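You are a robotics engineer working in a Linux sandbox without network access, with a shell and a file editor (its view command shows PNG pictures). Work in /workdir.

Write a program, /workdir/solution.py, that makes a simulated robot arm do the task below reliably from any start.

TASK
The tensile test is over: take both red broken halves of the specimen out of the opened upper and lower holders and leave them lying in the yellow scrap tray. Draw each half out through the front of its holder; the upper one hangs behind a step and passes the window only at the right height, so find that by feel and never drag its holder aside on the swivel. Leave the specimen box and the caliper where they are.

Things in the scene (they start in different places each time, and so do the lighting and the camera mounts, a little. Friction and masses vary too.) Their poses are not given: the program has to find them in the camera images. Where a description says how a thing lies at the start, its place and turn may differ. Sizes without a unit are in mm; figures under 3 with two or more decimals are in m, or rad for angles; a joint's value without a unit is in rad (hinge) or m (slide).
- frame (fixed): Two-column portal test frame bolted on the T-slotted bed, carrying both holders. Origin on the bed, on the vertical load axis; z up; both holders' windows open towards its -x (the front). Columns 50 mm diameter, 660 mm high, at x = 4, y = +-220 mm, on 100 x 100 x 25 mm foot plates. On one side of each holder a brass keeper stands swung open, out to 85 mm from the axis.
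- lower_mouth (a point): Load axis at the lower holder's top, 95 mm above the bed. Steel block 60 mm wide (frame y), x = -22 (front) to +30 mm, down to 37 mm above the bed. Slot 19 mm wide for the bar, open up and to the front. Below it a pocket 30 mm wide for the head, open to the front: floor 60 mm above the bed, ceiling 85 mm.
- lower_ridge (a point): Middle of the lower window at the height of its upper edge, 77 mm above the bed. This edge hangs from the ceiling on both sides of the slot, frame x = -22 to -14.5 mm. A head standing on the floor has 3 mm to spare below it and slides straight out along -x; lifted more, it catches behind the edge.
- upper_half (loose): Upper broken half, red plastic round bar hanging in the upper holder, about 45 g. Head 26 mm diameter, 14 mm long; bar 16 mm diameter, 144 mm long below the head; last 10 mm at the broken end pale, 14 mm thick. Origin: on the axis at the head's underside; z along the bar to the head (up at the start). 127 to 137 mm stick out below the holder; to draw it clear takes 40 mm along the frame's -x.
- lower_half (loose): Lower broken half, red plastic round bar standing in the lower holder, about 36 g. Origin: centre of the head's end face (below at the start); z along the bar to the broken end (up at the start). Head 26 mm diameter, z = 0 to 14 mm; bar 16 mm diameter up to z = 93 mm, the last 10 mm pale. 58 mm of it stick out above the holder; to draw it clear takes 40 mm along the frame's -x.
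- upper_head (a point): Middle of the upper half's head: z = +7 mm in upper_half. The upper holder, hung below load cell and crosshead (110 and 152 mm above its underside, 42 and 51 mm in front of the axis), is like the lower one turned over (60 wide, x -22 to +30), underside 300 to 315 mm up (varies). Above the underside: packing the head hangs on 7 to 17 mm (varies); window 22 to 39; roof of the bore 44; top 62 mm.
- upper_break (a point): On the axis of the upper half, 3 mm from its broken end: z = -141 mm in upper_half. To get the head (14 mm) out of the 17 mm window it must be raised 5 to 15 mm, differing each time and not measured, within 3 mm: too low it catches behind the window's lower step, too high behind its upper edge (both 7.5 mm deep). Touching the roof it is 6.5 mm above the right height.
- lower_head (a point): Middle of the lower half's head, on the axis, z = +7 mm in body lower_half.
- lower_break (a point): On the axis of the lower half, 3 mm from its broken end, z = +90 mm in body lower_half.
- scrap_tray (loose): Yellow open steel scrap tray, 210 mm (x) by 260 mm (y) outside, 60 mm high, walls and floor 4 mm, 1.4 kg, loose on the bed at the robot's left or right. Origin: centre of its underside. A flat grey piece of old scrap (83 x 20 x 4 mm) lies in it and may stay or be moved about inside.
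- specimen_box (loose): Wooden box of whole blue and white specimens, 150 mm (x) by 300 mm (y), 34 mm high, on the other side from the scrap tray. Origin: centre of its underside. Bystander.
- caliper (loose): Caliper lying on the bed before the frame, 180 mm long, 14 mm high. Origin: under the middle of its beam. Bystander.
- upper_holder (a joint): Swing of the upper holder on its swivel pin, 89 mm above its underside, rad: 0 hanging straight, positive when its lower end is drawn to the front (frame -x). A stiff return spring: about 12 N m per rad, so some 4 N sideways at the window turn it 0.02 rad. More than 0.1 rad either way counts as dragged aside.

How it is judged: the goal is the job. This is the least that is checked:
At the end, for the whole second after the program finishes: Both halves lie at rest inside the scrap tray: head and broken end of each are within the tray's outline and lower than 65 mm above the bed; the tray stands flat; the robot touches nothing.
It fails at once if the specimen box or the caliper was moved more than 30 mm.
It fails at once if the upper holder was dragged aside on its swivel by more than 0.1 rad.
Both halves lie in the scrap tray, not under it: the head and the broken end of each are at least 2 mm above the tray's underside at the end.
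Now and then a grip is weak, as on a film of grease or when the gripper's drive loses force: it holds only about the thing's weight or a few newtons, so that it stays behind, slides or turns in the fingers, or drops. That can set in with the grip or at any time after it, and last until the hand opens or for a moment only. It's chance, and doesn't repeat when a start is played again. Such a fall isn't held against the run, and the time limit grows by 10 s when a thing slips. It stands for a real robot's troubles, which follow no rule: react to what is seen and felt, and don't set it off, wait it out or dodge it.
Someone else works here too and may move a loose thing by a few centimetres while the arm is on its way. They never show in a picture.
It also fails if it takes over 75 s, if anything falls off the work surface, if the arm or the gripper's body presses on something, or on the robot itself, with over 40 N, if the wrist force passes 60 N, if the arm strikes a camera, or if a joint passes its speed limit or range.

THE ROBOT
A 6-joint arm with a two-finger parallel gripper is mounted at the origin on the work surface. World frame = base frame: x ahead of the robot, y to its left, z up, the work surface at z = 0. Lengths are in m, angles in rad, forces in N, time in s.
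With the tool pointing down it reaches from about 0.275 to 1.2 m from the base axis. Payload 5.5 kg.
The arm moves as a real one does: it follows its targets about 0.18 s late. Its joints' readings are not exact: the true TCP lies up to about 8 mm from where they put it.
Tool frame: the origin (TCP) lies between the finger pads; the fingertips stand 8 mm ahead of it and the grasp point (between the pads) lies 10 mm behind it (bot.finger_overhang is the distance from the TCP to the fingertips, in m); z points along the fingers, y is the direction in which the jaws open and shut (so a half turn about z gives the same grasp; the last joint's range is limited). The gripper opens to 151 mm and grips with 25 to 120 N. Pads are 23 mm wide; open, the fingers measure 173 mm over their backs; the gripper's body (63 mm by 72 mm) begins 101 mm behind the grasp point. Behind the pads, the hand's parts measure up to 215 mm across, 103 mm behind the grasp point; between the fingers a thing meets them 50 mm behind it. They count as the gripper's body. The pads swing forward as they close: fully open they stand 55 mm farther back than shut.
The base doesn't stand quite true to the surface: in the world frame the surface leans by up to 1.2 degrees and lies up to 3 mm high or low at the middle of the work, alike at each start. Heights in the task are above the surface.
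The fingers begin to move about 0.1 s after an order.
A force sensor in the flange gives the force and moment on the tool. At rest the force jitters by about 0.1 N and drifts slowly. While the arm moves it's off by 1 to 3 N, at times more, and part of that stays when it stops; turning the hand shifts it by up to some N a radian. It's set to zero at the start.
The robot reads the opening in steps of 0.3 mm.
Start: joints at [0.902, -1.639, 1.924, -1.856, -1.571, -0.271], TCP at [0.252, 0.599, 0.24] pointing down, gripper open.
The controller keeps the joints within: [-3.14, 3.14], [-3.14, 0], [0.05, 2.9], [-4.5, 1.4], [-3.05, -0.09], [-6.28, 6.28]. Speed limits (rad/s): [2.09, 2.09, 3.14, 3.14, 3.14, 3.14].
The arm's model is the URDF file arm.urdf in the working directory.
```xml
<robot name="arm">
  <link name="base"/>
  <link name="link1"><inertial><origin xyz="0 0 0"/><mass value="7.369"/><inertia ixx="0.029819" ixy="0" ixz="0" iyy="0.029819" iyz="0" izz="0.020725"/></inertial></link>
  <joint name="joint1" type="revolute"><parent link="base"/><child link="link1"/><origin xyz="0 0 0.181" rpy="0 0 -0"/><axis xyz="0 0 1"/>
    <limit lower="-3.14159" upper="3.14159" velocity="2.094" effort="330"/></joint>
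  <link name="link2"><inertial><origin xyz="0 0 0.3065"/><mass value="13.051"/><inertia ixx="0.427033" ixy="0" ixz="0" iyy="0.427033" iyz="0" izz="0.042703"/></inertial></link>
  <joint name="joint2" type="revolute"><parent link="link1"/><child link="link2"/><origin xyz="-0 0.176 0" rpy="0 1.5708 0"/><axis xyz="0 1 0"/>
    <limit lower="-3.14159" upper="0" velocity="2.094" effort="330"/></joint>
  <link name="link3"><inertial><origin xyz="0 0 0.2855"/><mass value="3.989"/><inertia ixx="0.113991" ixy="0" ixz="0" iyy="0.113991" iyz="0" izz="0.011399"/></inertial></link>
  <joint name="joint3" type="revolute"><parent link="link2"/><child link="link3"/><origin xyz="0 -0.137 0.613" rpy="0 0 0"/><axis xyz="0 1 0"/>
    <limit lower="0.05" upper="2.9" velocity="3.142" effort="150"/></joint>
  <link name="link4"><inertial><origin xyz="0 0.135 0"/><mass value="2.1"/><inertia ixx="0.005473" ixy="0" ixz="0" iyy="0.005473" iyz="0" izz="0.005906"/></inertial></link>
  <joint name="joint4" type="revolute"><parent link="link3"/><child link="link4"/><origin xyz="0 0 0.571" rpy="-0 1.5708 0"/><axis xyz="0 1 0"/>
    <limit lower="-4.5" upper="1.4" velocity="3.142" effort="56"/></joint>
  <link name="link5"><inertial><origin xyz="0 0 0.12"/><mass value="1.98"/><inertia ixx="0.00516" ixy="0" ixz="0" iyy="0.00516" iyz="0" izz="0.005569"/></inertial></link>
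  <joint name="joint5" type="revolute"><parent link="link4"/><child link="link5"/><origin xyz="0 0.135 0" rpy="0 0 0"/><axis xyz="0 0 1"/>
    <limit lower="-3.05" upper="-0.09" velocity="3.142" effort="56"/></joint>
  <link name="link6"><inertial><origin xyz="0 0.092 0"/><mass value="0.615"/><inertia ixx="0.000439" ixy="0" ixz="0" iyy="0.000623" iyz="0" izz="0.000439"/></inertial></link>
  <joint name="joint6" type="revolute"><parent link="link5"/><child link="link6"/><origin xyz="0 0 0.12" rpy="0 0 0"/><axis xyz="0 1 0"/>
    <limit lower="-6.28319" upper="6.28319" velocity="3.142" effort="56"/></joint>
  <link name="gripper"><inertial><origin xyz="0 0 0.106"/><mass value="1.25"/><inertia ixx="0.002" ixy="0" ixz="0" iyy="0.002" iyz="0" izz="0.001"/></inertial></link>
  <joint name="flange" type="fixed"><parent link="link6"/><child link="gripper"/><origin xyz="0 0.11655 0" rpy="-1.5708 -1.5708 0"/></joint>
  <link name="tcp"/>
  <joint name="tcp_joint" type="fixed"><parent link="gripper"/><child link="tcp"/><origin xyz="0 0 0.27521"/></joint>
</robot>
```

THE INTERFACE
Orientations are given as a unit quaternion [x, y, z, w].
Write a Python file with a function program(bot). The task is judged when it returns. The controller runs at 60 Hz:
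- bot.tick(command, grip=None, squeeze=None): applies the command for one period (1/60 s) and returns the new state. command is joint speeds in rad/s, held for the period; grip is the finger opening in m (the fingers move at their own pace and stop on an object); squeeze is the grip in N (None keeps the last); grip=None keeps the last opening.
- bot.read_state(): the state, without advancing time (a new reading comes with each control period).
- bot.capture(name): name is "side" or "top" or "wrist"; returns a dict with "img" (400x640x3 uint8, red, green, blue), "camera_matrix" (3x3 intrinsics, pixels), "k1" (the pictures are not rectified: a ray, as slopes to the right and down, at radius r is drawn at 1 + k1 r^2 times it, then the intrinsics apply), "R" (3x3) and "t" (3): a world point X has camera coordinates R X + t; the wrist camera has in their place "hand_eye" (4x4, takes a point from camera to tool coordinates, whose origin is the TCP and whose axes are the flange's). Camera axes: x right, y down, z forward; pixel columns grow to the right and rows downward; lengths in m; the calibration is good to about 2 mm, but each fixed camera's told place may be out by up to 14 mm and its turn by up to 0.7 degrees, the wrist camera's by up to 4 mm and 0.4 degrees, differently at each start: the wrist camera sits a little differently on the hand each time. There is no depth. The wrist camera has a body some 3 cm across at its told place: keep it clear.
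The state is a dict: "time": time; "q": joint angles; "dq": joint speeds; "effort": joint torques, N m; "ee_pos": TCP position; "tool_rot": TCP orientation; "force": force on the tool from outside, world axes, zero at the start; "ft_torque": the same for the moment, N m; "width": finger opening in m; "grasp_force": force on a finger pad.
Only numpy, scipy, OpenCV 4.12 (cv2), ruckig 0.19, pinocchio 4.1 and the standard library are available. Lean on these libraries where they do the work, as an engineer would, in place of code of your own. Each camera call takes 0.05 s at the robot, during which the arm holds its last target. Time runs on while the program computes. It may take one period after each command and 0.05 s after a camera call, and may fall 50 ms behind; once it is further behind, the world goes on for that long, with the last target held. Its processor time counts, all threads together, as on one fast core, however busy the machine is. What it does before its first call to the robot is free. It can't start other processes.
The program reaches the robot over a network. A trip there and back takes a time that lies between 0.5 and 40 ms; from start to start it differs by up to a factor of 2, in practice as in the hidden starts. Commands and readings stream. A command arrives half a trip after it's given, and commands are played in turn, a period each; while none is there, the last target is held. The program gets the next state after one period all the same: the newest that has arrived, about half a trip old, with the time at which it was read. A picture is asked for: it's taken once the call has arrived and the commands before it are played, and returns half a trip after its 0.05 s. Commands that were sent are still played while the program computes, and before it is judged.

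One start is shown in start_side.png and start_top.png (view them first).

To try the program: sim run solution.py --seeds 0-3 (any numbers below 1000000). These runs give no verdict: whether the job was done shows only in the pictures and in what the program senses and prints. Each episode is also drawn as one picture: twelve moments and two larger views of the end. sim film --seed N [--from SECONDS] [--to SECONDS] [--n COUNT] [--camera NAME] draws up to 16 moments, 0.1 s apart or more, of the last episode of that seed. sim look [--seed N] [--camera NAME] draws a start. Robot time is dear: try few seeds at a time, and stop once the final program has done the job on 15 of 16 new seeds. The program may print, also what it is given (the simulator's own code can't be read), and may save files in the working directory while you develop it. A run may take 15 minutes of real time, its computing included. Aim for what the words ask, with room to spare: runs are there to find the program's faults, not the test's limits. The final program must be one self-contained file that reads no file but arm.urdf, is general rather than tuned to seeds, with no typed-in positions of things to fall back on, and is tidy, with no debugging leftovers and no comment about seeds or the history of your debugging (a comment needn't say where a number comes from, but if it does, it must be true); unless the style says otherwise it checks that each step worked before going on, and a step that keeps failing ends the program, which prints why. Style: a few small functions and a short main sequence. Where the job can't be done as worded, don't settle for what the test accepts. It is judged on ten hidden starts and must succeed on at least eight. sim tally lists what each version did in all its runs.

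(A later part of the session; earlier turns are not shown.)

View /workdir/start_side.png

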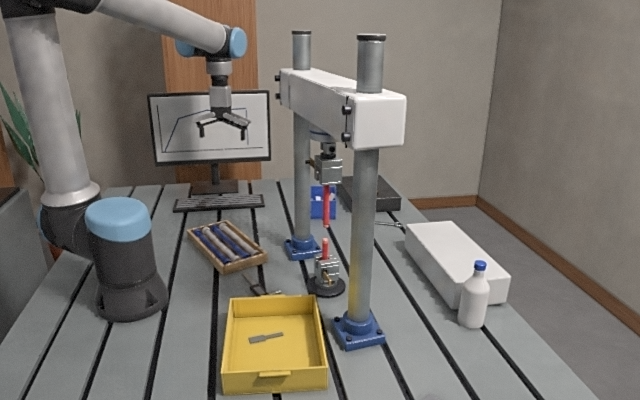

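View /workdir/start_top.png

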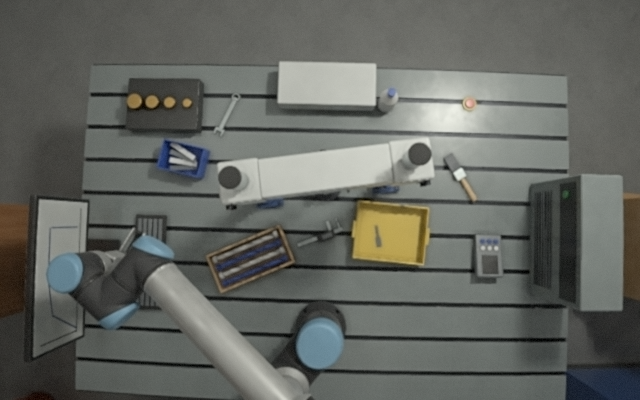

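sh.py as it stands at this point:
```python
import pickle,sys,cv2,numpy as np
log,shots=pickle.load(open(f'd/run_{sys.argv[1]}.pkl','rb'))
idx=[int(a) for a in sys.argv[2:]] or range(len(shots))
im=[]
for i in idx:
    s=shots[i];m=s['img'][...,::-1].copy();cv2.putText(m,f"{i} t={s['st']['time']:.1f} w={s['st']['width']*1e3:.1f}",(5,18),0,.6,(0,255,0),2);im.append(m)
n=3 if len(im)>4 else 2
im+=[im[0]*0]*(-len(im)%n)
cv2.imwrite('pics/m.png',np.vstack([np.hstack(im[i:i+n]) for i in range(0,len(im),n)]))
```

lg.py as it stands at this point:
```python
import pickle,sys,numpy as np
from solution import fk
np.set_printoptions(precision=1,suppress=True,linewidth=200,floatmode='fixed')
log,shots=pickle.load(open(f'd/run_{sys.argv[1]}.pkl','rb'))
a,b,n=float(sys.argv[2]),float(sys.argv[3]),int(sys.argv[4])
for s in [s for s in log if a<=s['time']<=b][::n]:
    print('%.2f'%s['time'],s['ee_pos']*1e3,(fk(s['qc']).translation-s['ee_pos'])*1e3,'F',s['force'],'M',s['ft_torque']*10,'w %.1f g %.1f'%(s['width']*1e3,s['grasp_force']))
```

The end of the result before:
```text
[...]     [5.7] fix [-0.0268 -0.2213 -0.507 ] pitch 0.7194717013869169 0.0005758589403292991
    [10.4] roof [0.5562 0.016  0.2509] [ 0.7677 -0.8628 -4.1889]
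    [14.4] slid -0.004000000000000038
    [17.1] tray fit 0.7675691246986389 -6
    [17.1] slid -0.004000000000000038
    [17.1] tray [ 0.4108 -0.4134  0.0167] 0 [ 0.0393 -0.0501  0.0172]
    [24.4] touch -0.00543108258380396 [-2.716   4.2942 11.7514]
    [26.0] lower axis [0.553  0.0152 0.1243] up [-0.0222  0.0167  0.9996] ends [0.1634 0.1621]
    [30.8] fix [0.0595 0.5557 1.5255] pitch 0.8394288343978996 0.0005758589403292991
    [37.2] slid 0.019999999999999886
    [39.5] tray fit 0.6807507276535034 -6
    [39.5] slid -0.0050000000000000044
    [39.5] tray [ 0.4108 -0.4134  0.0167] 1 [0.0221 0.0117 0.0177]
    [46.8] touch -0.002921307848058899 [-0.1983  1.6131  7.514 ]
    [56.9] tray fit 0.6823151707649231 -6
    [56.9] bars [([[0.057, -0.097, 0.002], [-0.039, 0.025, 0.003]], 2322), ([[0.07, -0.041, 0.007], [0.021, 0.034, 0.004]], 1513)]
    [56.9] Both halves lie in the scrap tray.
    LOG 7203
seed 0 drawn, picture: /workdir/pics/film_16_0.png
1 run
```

```bash
cd /workdir; python3 sh.py 7203 5 6 7 8 9 10 11 12; python3 lg.py 7203 17 57 15
```

View /workdir/pics/m.png

View /workdir/pics/film_16_0.png

```text
17.01 [ 354.2 -263.1  213.1] [-0.0 -0.1  0.1] F [  2.3 -11.7   2.2] M [10.0  4.3 -1.3] w 13.0 g 55.7
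17.32 [ 354.1 -263.2  213.1] [-2.9  0.2 -0.6] F [  2.2 -11.4   2.0] M [10.1  4.0 -1.1] w 13.0 g 55.7
17.57 [ 346.3 -262.2  211.3] [-15.0   2.9  -3.4] F [  1.4 -11.2   1.5] M [ 9.6  3.5 -0.9] w 13.0 g 55.6
17.82 [ 324.0 -257.0  206.1] [-17.2   7.3  -4.2] F [ -1.6 -12.8   2.1] M [ 7.6  5.2 -1.8] w 13.0 g 55.5
18.07 [ 301.4 -246.5  200.5] [-12.6   9.7  -3.5] F [ -5.9 -10.2   0.3] M [ 6.5  6.8 -2.1] w 13.0 g 55.5
18.32 [ 285.4 -233.2  195.9] [-7.2 10.5 -2.5] F [-7.1 -7.4 -0.4] M [ 5.9  8.4 -1.5] w 13.0 g 55.6
18.57 [ 276.7 -219.0  192.6] [-1.8  9.1 -1.5] F [-6.9 -3.0 -1.6] M [ 5.8  9.3 -0.7] w 13.0 g 55.6
18.82 [ 274.8 -208.3  190.9] [ 0.5  3.5 -0.4] F [-4.1  0.5 -2.2] M [ 6.1  9.7 -0.3] w 13.0 g 55.6
19.07 [ 275.3 -205.1  190.5] [ 0.4 -3.6  0.5] F [-2.2 -0.9 -2.2] M [ 5.9  9.4 -0.0] w 13.0 g 55.6
19.32 [ 276.5 -218.2  192.1] [  4.8 -31.7   2.6] F [-2.0  0.9 -2.4] M [8.0 9.6 0.4] w 13.0 g 55.6
19.57 [ 285.4 -268.6  195.7] [ 15.3 -46.8  -0.1] F [ 0.8  0.2 -1.0] M [ 8.3  8.3 -0.2] w 13.0 g 55.6
19.82 [ 307.8 -331.6  194.9] [ 24.1 -42.3  -4.7] F [ 2.3 -2.0 -1.5] M [ 9.1  7.4 -0.2] w 13.0 g 55.6
20.07 [ 341.5 -387.4  187.9] [ 30.7 -34.0  -8.7] F [ 5.0 -3.8 -0.4] M [10.6  7.0 -0.4] w 13.0 g 55.6
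20.32 [ 383.8 -431.7  175.6] [ 33.9 -23.2 -11.7] F [ 4.8 -7.0  1.5] M [11.4  7.7 -0.9] w 13.0 g 55.6
20.57 [ 425.3 -458.8  160.9] [17.8 -8.0 -6.5] F [ 3.9 -9.5  2.8] M [13.2  8.1 -0.9] w 13.0 g 55.6
20.82 [ 442.7 -466.4  154.2] [ 1.9 -0.9 -0.4] F [  2.3 -10.5   3.6] M [13.9  9.1 -1.4] w 13.0 g 55.6
21.07 [ 444.5 -467.2  153.8] [ 0.1 -0.1  0.0] F [ 2.2 -9.9  3.3] M [14.0  9.7 -1.5] w 13.0 g 55.6
21.32 [ 444.7 -467.3  153.8] [ 0.0 -0.0  0.1] F [  2.1 -10.0   3.4] M [14.1  9.6 -1.5] w 13.0 g 55.6
21.57 [ 444.7 -467.3  153.3] [-0.0 -0.0 -5.3] F [ 2.3 -9.6  3.9] M [13.8  9.5 -1.5] w 13.0 g 55.6
21.82 [ 444.7 -467.4  142.6] [ -0.1   0.1 -14.0] F [  3.1 -10.2   4.2] M [13.7  9.3 -1.6] w 13.0 g 55.6
22.07 [ 444.7 -467.4  123.2] [ -0.1   0.1 -14.7] F [  2.6 -10.3   4.2] M [13.9  9.4 -1.6] w 13.0 g 55.6
22.32 [ 444.7 -467.4  103.3] [ -0.0   0.1 -14.8] F [  3.0 -10.0   3.4] M [14.0  9.5 -1.6] w 13.0 g 55.6
22.57 [ 444.7 -467.4   83.3] [ -0.0   0.1 -14.7] F [  2.3 -10.0   4.3] M [13.8  9.4 -1.6] w 13.0 g 55.6
22.82 [ 444.7 -467.4   63.5] [ -0.0   0.0 -10.8] F [ 2.7 -9.0  3.4] M [14.2  9.6 -1.5] w 13.0 g 55.6
23.07 [ 444.6 -467.2   52.8] [ 0.0 -0.1 -0.9] F [  2.6 -11.1   4.1] M [13.9  9.6 -1.8] w 13.0 g 55.6
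23.32 [ 444.7 -467.3   51.3] [-0.0 -0.0 -2.7] F [  2.4 -10.1   3.9] M [13.8  9.3 -1.5] w 13.0 g 55.6
23.57 [ 444.7 -467.3   47.1] [-0.0 -0.0 -4.0] F [  2.9 -10.6   3.8] M [13.6  9.4 -1.6] w 13.0 g 55.6
23.82 [ 444.7 -467.3   41.7] [-0.0 -0.0 -4.0] F [  3.1 -10.0   3.9] M [13.9  9.4 -1.6] w 13.0 g 55.6
24.07 [ 444.7 -467.3   36.1] [-0.0 -0.0 -4.0] F [  3.0 -10.0   2.5] M [14.0  9.4 -1.6] w 13.0 g 55.6
24.32 [ 444.7 -467.3   30.6] [ 0.0 -0.0 -4.0] F [  2.7 -10.7   4.7] M [13.6  9.3 -1.6] w 13.0 g 55.6
24.57 [ 445.2 -468.3   28.5] [-0.3  0.5 -0.3] F [ 0.3 -6.2 17.0] M [-1.8 -0.5 -1.3] w 13.0 g 63.4
24.82 [ 445.0 -468.0   28.3] [-0.0  0.1 -0.1] F [ 1.7 -9.5  4.3] M [12.8  9.5 -2.1] w 27.3 g 0.1
25.07 [ 445.0 -467.8   28.2] [-0.0  0.0  0.7] F [ 1.9 -9.7  4.3] M [13.3  9.1 -1.6] w 36.1 g 0.0
25.32 [ 444.8 -467.7   35.3] [ 0.0  0.0 26.3] F [ 1.9 -9.6  2.4] M [14.6 10.0 -1.5] w 36.1 g 0.0
25.57 [ 445.0 -468.0   74.9] [-0.3  0.6 36.7] F [  3.5 -10.5   2.7] M [13.6  9.3 -1.6] w 36.1 g 0.0
25.82 [ 445.0 -468.0  120.1] [-0.4  0.7 13.8] F [  2.3 -10.3   4.6] M [12.2  8.3 -1.5] w 36.1 g 0.0
26.32 [ 444.7 -467.4  133.9] [-0.4  0.1  0.1] F [  2.4 -10.5   3.6] M [13.3  9.1 -1.4] w 50.0 g 0.0
26.57 [ 439.4 -465.9  135.4] [-21.5   7.4   7.9] F [  3.8 -10.6   3.1] M [13.4  7.9 -0.8] w 50.0 g 0.0
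26.82 [ 400.3 -449.6  149.1] [-50.1  39.2  18.3] F [  2.3 -12.7   2.1] M [ 9.9  6.6 -1.3] w 50.0 g 0.0
27.07 [ 332.8 -390.2  173.8] [-34.7  57.7  12.0] F [  2.4 -12.3   3.7] M [ 5.9  7.5 -2.4] w 50.0 g 0.0
27.32 [ 293.8 -323.1  187.8] [-8.9 23.5  2.7] F [  1.4 -10.2   2.3] M [ 5.7  7.6 -1.8] w 50.0 g 0.0
27.57 [ 285.6 -301.1  190.5] [3.6 6.0 0.0] F [  0.7 -12.0   2.1] M [ 2.9  6.9 -2.1] w 50.0 g 0.0
27.82 [ 296.1 -288.3  190.5] [21.6 24.2 -0.0] F [  1.4 -12.1   1.8] M [ 1.7  7.5 -2.5] w 50.0 g 0.0
28.07 [ 328.3 -250.8  190.5] [25.5 37.6 -0.0] F [ 3.9 -9.3  3.0] M [ 2.1  6.5 -1.6] w 50.0 g 0.0
28.32 [ 362.0 -199.2  190.6] [20.0 41.8 -0.0] F [ 4.6 -4.1  2.0] M [ 2.5  6.8 -0.9] w 50.0 g 0.0
28.57 [ 387.9 -142.3  190.5] [13.5 44.4 -0.0] F [ 3.0 -1.2 -0.5] M [ 2.4  8.4 -0.2] w 50.0 g 0.0
28.82 [404.9 -82.0 190.5] [ 6.6 45.9 -0.0] F [-3.0 -2.1 -1.3] M [ 1.2 10.4 -0.1] w 50.0 g 0.0
29.07 [412.6 -22.5 190.5] [ 0.5 31.5 -0.0] F [-5.3 -2.4 -1.7] M [ 0.4 11.8  0.1] w 50.0 g 0.0
29.32 [413.0  11.3 190.5] [-0.2  5.6 -0.0] F [-7.1 -4.6 -1.1] M [-0.9 12.6 -0.2] w 50.0 g 0.0
29.57 [416.3  15.3 189.5] [17.8 -5.0 -6.4] F [-9.0 -4.6 -1.7] M [-2.0 13.8 -0.8] w 50.0 g 0.0
29.82 [450.1   6.8 178.8] [39.3 -0.9 -9.1] F [-7.2 -4.8 -1.4] M [-1.5 15.2 -1.6] w 50.0 g 0.0
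30.07 [500.3   8.3 168.6] [19.3  9.7  1.4] F [-6.3 -6.4 -3.7] M [ 1.6 19.5 -1.7] w 50.0 g 0.0
30.32 [520.6  19.1 169.9] [2.8 2.4 1.3] F [-6.4 -6.9 -4.7] M [ 3.2 22.9 -1.8] w 50.0 g 0.0
30.57 [523.2  21.4 171.1] [0.2 0.1 0.2] F [-6.2 -7.6 -4.4] M [ 2.7 23.2 -2.2] w 50.0 g 0.0
30.88 [523.4  21.5 171.2] [-0.0 -0.0 -0.0] F [-6.3 -7.1 -3.7] M [ 2.7 23.3 -2.3] w 50.0 g 0.0
31.13 [523.4  21.5 171.2] [ 0.9 -0.2 -1.0] F [-6.4 -7.2 -3.9] M [ 2.7 23.2 -2.3] w 50.0 g 0.0
31.38 [527.0  20.8 167.6] [ 8.0 -1.6 -9.1] F [-6.7 -6.3 -3.8] M [ 2.9 23.4 -2.2] w 50.0 g 0.0
31.63 [538.7  18.4 154.8] [  9.7  -1.9 -10.9] F [-6.5 -6.3 -3.2] M [ 2.8 23.2 -2.4] w 50.0 g 0.0
31.88 [551.8  15.8 140.4] [ 7.1 -1.4 -8.0] F [-6.1 -6.8 -4.5] M [ 2.8 23.2 -2.2] w 50.0 g 0.0
32.13 [558.7  14.5 132.5] [ 0.7 -0.1 -0.7] F [-6.2 -6.9 -3.9] M [ 2.8 23.2 -2.2] w 50.0 g 0.0
32.38 [559.4  14.4 131.8] [ 0.0 -0.0 -0.0] F [-6.6 -6.6 -3.9] M [ 2.8 23.2 -2.2] w 50.0 g 0.0
32.63 [559.4  14.3 131.9] [-0.0  0.0 -0.0] F [-6.4 -7.0 -3.9] M [ 2.7 23.4 -2.3] w 50.0 g 0.0
32.88 [559.4  14.4 131.8] [-0.0 -0.0 -0.0] F [-6.4 -6.9 -3.7] M [ 2.6 23.4 -2.2] w 27.9 g 0.0
33.13 [559.5  14.4 131.9] [-0.1 -0.0 -0.1] F [-6.5 -6.1 -2.0] M [ 3.9 19.1 -0.9] w 15.3 g 12.4
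33.38 [559.7  14.3 132.2] [-0.3  0.1 -0.4] F [-6.9 -6.3 -0.5] M [ 2.3 17.2 -1.9] w 13.0 g 49.5
33.63 [559.7  14.3 132.3] [-0.3  0.1 -0.3] F [-7.0 -6.4 -0.8] M [ 2.3 17.9 -2.0] w 13.0 g 54.7
33.88 [559.4  14.4 132.6] [-0.0  0.0  0.5] F [-6.4 -7.1 -3.9] M [ 3.0 24.1 -2.2] w 13.0 g 54.8
34.13 [559.3  14.4 133.1] [-0.9  0.2  0.0] F [-6.3 -7.2 -4.2] M [ 2.9 24.0 -2.4] w 13.0 g 54.8
34.38 [557.9  14.7 133.0] [-1.4  0.3  0.0] F [-5.7 -7.4 -4.3] M [ 2.9 23.9 -2.2] w 13.0 g 54.8
34.63 [556.0  15.0 133.0] [-1.5  0.3 -0.0] F [-5.8 -6.7 -4.0] M [ 2.9 24.1 -2.2] w 13.0 g 54.8
34.88 [554.0  15.4 132.9] [-0.6  0.1  0.0] F [-5.8 -6.7 -4.3] M [ 3.0 24.1 -2.1] w 13.0 g 54.8
35.13 [553.4  15.5 132.9] [-1.2  0.2  0.0] F [-5.1 -6.8 -4.9] M [ 3.0 23.9 -2.1] w 13.0 g 54.8
35.38 [550.7  16.1 132.8] [-4.2  0.8 -0.1] F [-5.2 -7.2 -4.4] M [ 2.9 23.8 -2.2] w 13.0 g 54.8
35.63 [544.9  17.2 132.6] [-4.5  0.9 -0.1] F [-5.5 -6.9 -4.7] M [ 3.0 24.0 -2.2] w 13.0 g 54.8
35.88 [538.8  18.3 132.5] [-4.5  0.9 -0.1] F [-6.3 -7.4 -4.2] M [ 2.9 24.1 -2.4] w 13.0 g 54.8
36.13 [532.6  19.5 132.3] [-4.5  0.9 -0.1] F [-5.7 -6.9 -4.2] M [ 2.9 23.8 -2.2] w 13.0 g 54.8
36.38 [526.5  20.7 132.1] [-4.5  0.9 -0.1] F [-6.2 -7.3 -4.9] M [ 2.9 24.2 -2.2] w 13.0 g 54.8
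36.63 [520.4  21.9 131.9] [-4.5  0.9 -0.1] F [-6.2 -6.6 -4.3] M [ 3.0 24.2 -2.2] w 13.0 g 54.8
36.88 [514.8  23.0 131.7] [-1.6  0.3 -0.0] F [-5.5 -6.4 -4.2] M [ 3.2 24.1 -2.0] w 13.0 g 54.8
37.13 [513.3  23.3 131.7] [-0.1  0.0  0.0] F [-5.4 -6.9 -4.6] M [ 3.0 24.1 -2.1] w 13.0 g 54.8
37.44 [513.1  22.7 131.6] [-0.3 -8.9  1.2] F [-5.4 -6.7 -4.7] M [ 3.5 24.2 -1.6] w 13.0 g 54.8
37.69 [511.8   1.0 134.1] [ -5.6 -41.1   6.3] F [-6.4 -6.7 -4.8] M [ 5.6 23.9 -1.4] w 13.0 g 54.8
37.94 [501.5 -60.0 143.8] [-17.5 -51.0  10.7] F [-5.6 -9.8 -1.9] M [ 6.4 20.3 -2.5] w 13.0 g 54.9
38.19 [ 475.9 -128.2  158.7] [-27.8 -45.6  13.5] F [ -4.4 -11.9   0.3] M [ 7.6 16.1 -3.0] w 13.0 g 54.9
38.44 [ 436.9 -188.3  177.3] [-36.1 -37.4  16.0] F [ -1.7 -13.0   2.4] M [ 8.8 11.5 -2.7] w 13.0 g 54.9
38.69 [ 389.5 -235.3  198.3] [-27.9 -19.7  11.9] F [  0.6 -13.4   1.8] M [ 8.5  7.7 -2.4] w 13.0 g 54.9
38.94 [ 359.8 -256.3  211.2] [-5.2 -3.0  2.0] F [  2.3 -11.0   2.4] M [ 9.3  5.5 -1.8] w 13.0 g 54.9
39.19 [ 354.9 -259.1  213.1] [-0.3 -0.1  0.1] F [  2.0 -10.5   2.2] M [10.4  4.3 -1.2] w 13.0 g 54.8
39.50 [ 354.6 -259.2  213.1] [-0.0 -0.0  0.1] F [  1.9 -10.7   2.5] M [10.4  4.4 -1.2] w 13.0 g 54.8
39.75 [ 353.3 -259.1  212.8] [-7.1  0.8 -1.6] F [  2.5 -11.5   2.6] M [10.1  3.6 -0.7] w 13.0 g 54.8
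40.00 [ 339.9 -257.1  209.6] [-16.9   4.3  -4.0] F [  0.8 -12.0   2.0] M [ 8.8  3.9 -1.3] w 13.0 g 54.8
40.25 [ 316.8 -250.5  204.0] [-15.0   7.6  -3.9] F [ -4.9 -12.4   2.1] M [ 7.2  5.9 -2.0] w 13.0 g 54.9
40.50 [ 297.3 -239.8  198.9] [-10.5   9.4  -3.1] F [ -6.4 -10.4  -0.2] M [ 6.4  7.6 -2.0] w 13.0 g 54.9
40.75 [ 284.0 -227.0  194.8] [-5.6  9.7 -2.2] F [-7.6 -6.0 -1.8] M [ 6.2  8.7 -1.2] w 13.0 g 54.9
41.00 [ 277.3 -214.0  192.0] [-0.9  7.8 -1.1] F [-5.9 -2.2 -2.3] M [ 5.8  9.2 -0.5] w 13.0 g 54.9
41.25 [ 276.5 -205.1  190.8] [ 0.5  2.5 -0.3] F [-2.5 -0.7 -2.1] M [ 5.7  9.3 -0.1] w 13.0 g 54.9
41.50 [ 276.9 -203.1  190.5] [-0.4 -5.5 -0.3] F [-1.8  0.6 -2.0] M [6.2 9.3 0.1] w 13.0 g 54.9
41.75 [ 275.9 -218.5  189.8] [  1.4 -31.3  -2.3] F [-0.5  1.8 -1.2] M [7.6 8.8 0.4] w 13.0 g 54.9
42.00 [ 279.7 -266.2  186.3] [ 12.5 -40.3  -4.6] F [ 2.1 -0.6 -1.4] M [ 7.9  7.0 -0.3] w 13.0 g 54.9
42.25 [ 298.5 -319.8  179.9] [ 22.7 -33.5  -5.6] F [ 5.0 -3.0  0.3] M [ 9.7  5.2 -0.2] w 13.0 g 54.9
42.50 [ 330.6 -363.3  172.4] [ 29.8 -22.9  -5.9] F [ 4.1 -6.3  0.5] M [11.7  4.2 -0.3] w 13.0 g 54.9
42.75 [ 371.6 -392.0  164.5] [ 32.7 -10.5  -5.5] F [ 4.2 -8.3  1.9] M [13.8  4.6 -0.7] w 13.0 g 54.9
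43.00 [ 412.5 -403.6  157.5] [18.8 -0.6 -2.6] F [ 3.3 -9.7  3.6] M [16.9  5.2 -0.4] w 13.0 g 54.9
43.25 [ 431.6 -404.0  154.4] [ 2.5 -0.1  0.1] F [  1.9 -10.0   3.9] M [18.3  6.3 -0.8] w 13.0 g 54.9
43.50 [ 433.9 -404.0  154.3] [ 0.1 -0.1  0.1] F [  1.2 -10.2   3.9] M [18.0  6.9 -1.4] w 13.0 g 54.9
43.75 [ 434.0 -404.1  154.4] [-0.0 -0.0  0.0] F [  0.4 -10.2   3.8] M [17.9  7.0 -1.4] w 13.0 g 54.9
44.00 [ 434.0 -404.1  154.1] [-0.0 -0.0 -4.5] F [  0.8 -10.7   4.5] M [17.5  7.0 -1.5] w 13.0 g 54.9
44.25 [ 434.1 -404.2  144.3] [ -0.1   0.1 -13.9] F [  2.2 -11.1   4.7] M [17.4  6.7 -1.4] w 13.0 g 54.9
44.50 [ 434.1 -404.2  125.2] [ -0.1   0.1 -14.7] F [  2.0 -10.4   4.5] M [17.7  6.9 -1.3] w 13.0 g 54.9
44.75 [ 434.1 -404.2  105.2] [ -0.1   0.1 -14.7] F [  1.0 -10.4   3.4] M [17.8  6.9 -1.3] w 13.0 g 54.9
45.00 [ 434.1 -404.2   85.2] [ -0.1   0.1 -14.8] F [  1.6 -10.7   4.8] M [17.6  6.9 -1.6] w 13.0 g 54.9
45.25 [ 434.1 -404.2   65.3] [ -0.1   0.1 -11.5] F [  1.4 -10.2   3.8] M [18.2  7.0 -1.2] w 13.0 g 54.9
45.50 [ 434.0 -404.0   53.6] [ 0.0 -0.1 -1.2] F [  1.3 -11.0   3.9] M [18.1  7.0 -1.5] w 13.0 g 54.9
45.75 [ 434.0 -404.1   52.0] [ 0.0 -0.0 -2.5] F [  1.4 -10.3   4.5] M [17.6  6.7 -1.3] w 13.0 g 54.9
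46.00 [ 434.0 -404.1   48.0] [-0.0 -0.0 -4.0] F [  1.5 -10.3   4.1] M [17.9  6.8 -1.4] w 13.0 g 54.9
46.25 [ 434.0 -404.1   42.6] [ 0.0 -0.0 -4.0] F [  1.6 -10.4   4.3] M [17.7  6.8 -1.4] w 13.0 g 54.9
46.50 [ 434.1 -404.1   37.2] [-0.1  0.0 -4.1] F [  1.1 -10.6   4.1] M [17.1  6.1 -1.0] w 13.0 g 55.1
46.75 [ 434.1 -404.1   31.7] [-0.0  0.1 -4.1] F [ 0.6 -8.5 11.7] M [ 4.9  3.2 -2.2] w 13.0 g 59.4
47.00 [ 434.3 -404.5   32.0] [-0.2  0.3  0.7] F [  1.9 -10.5   5.5] M [13.5  5.1 -1.2] w 13.0 g 55.8
47.25 [ 434.1 -404.1   32.6] [-0.0 -0.0  0.1] F [ 1.5 -9.9  4.2] M [17.9  6.8 -1.2] w 13.0 g 55.0
47.50 [ 434.1 -404.2   32.7] [-0.0  0.0 -0.0] F [ 1.7 -9.9  4.5] M [16.8  6.3 -1.0] w 29.6 g 0.0
47.75 [ 434.1 -404.2   32.7] [-0.0  0.0  2.2] F [  1.7 -10.0   4.6] M [16.9  6.4 -1.3] w 36.1 g 0.0
48.00 [ 434.0 -404.1   43.2] [ 0.0  0.0 29.5] F [  1.8 -10.5   2.7] M [18.4  7.1 -1.4] w 36.1 g 0.0
48.25 [ 434.4 -404.6   85.8] [-0.4  0.5 35.6] F [  1.6 -11.2   3.5] M [17.0  6.7 -1.4] w 36.1 g 0.0
48.50 [ 434.5 -404.6  126.5] [-0.5  0.5  7.9] F [  1.1 -10.6   5.8] M [15.3  6.1 -1.3] w 36.1 g 0.0
48.75 [ 434.1 -404.2  134.2] [-2.1 -0.5  0.7] F [ 2.2 -9.8  4.3] M [16.9  6.3 -1.2] w 36.1 g 0.0
49.00 [ 425.8 -406.3  135.7] [-22.0  -3.7   4.7] F [  4.0 -11.2   4.5] M [17.4  5.0 -0.2] w 36.1 g 0.0
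49.25 [ 389.6 -410.3  143.1] [-37.1   5.8   8.5] F [  4.3 -10.1   2.8] M [14.5  3.9 -0.4] w 36.1 g 0.0
49.50 [ 339.6 -399.8  154.7] [-34.1  20.3   8.9] F [ 4.9 -8.7  1.8] M [12.2  3.2 -0.4] w 36.1 g 0.0
49.75 [ 295.0 -370.2  166.8] [-25.0  32.5   8.3] F [ 5.1 -6.5  1.2] M [10.2  3.3 -0.2] w 36.1 g 0.0
50.00 [ 263.3 -324.8  178.0] [-12.1  40.7   6.8] F [ 4.0 -3.2 -1.1] M [ 8.4  4.3 -0.3] w 36.1 g 0.0
50.25 [ 249.7 -271.6  186.7] [ 0.4 30.0  3.2] F [ 1.5 -0.4 -0.1] M [ 7.9  6.6 -0.1] w 36.1 g 0.0
50.50 [ 250.3 -239.6  190.2] [0.9 5.8 0.3] F [-0.7  0.4 -1.2] M [7.6 7.5 0.3] w 36.1 g 0.0
50.75 [ 251.1 -234.4  190.6] [ 0.7 -0.8  0.3] F [-0.6 -0.2 -1.4] M [ 6.2  7.9 -0.0] w 36.1 g 0.0
51.00 [ 252.5 -236.6  191.2] [ 4.3 -4.4  1.2] F [-2.7  0.3 -2.4] M [ 6.6  8.1 -0.4] w 36.1 g 0.0
51.25 [ 259.2 -243.1  193.2] [ 9.6 -5.9  2.3] F [-6.5 -1.9 -2.2] M [ 6.7  8.2 -0.9] w 36.1 g 0.0
51.50 [ 273.1 -251.0  196.5] [14.8 -5.3  3.2] F [-8.4 -6.1 -1.3] M [ 6.5  7.6 -1.4] w 36.1 g 0.0
51.75 [ 294.0 -257.8  201.0] [19.8 -3.0  4.1] F [ -7.5 -10.7   1.2] M [ 6.5  6.4 -2.1] w 36.1 g 0.0
52.00 [ 321.5 -261.2  206.6] [21.2  0.6  4.2] F [ -1.9 -13.2   3.1] M [ 7.3  4.6 -1.8] w 36.1 g 0.0
52.25 [ 346.3 -260.2  211.5] [8.2 0.9 1.7] F [  1.0 -11.6   2.6] M [ 9.1  3.6 -1.1] w 36.1 g 0.0
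52.50 [ 354.0 -259.3  213.0] [0.6 0.0 0.2] F [  2.0 -11.7   2.7] M [ 9.5  4.0 -1.2] w 36.1 g 0.0
52.75 [ 354.6 -259.3  213.2] [ 0.0  0.0 -0.0] F [  1.9 -11.7   2.1] M [ 9.7  4.1 -1.4] w 36.1 g 0.0
53.07 [ 354.6 -259.3  213.2] [-0.0 -0.0 -0.0] F [  2.1 -11.4   2.5] M [ 9.6  4.0 -1.4] w 36.1 g 0.0
53.38 [ 354.6 -259.3  213.2] [-0.2 -0.1 -0.0] F [  2.1 -11.6   2.3] M [ 9.6  4.1 -1.3] w 36.1 g 0.0
53.62 [ 353.7 -259.7  213.2] [-3.0 -1.3  0.1] F [  1.5 -11.2   2.6] M [ 9.8  4.2 -1.2] w 36.1 g 0.0
53.88 [ 348.5 -261.9  213.4] [-5.7 -2.4  0.2] F [ -1.0 -12.9   2.8] M [ 9.3  4.7 -1.7] w 36.1 g 0.0
54.12 [ 340.7 -265.2  213.7] [-5.9 -2.3  0.1] F [ -3.6 -13.0   2.1] M [ 9.8  5.9 -2.0] w 36.1 g 0.0
54.38 [ 332.7 -268.4  213.9] [-5.8 -2.2  0.1] F [-6.0 -8.6 -0.6] M [10.6  6.7 -1.9] w 36.1 g 0.0
54.62 [ 325.0 -271.3  214.0] [-5.6 -2.0  0.0] F [-7.1 -6.8 -0.5] M [11.7  7.0 -1.4] w 36.1 g 0.0
54.88 [ 317.5 -274.0  214.1] [-5.4 -1.9 -0.0] F [-6.1 -3.2 -2.8] M [12.8  6.8 -0.9] w 36.1 g 0.0
55.12 [ 310.3 -276.6  214.1] [-5.3 -1.8 -0.1] F [-1.9 -1.5 -3.0] M [13.1  5.6 -0.1] w 36.1 g 0.0
55.38 [ 303.2 -279.0  214.0] [-5.1 -1.7 -0.1] F [ 2.1 -1.0 -2.0] M [13.0  4.4  0.2] w 36.1 g 0.0
55.62 [ 296.4 -281.2  213.8] [-4.9 -1.6 -0.2] F [ 4.1 -3.2 -0.8] M [12.1  3.6  0.2] w 36.1 g 0.0
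55.88 [ 289.8 -283.4  213.6] [-4.7 -1.5 -0.2] F [ 5.2 -5.9  0.3] M [10.9  3.1 -0.2] w 36.1 g 0.0
56.12 [ 283.7 -285.3  213.4] [-3.3 -1.1 -0.2] F [ 3.9 -9.4  2.3] M [10.0  3.5 -0.9] w 36.1 g 0.0
56.38 [ 280.1 -286.5  213.2] [-0.6 -0.2 -0.0] F [  3.4 -11.4   3.1] M [ 9.5  3.9 -1.2] w 36.1 g 0.0
56.62 [ 279.5 -286.7  213.2] [-0.1 -0.0 -0.0] F [  2.4 -11.1   3.4] M [ 9.4  4.0 -1.2] w 36.1 g 0.0
Traceback (most recent call last):
  File "/workdir/sh.py", line 6, in <module>
    s=shots[i];m=s['img'][...,::-1].copy();cv2.putText(m,f"{i} t={s['st']['time']:.1f} w={s['st']['width']*1e3:.1f}",(5,18),0,.6,(0,255,0),2);im.append(m)
      ~~~~~^^^
IndexError: list index out of range
```

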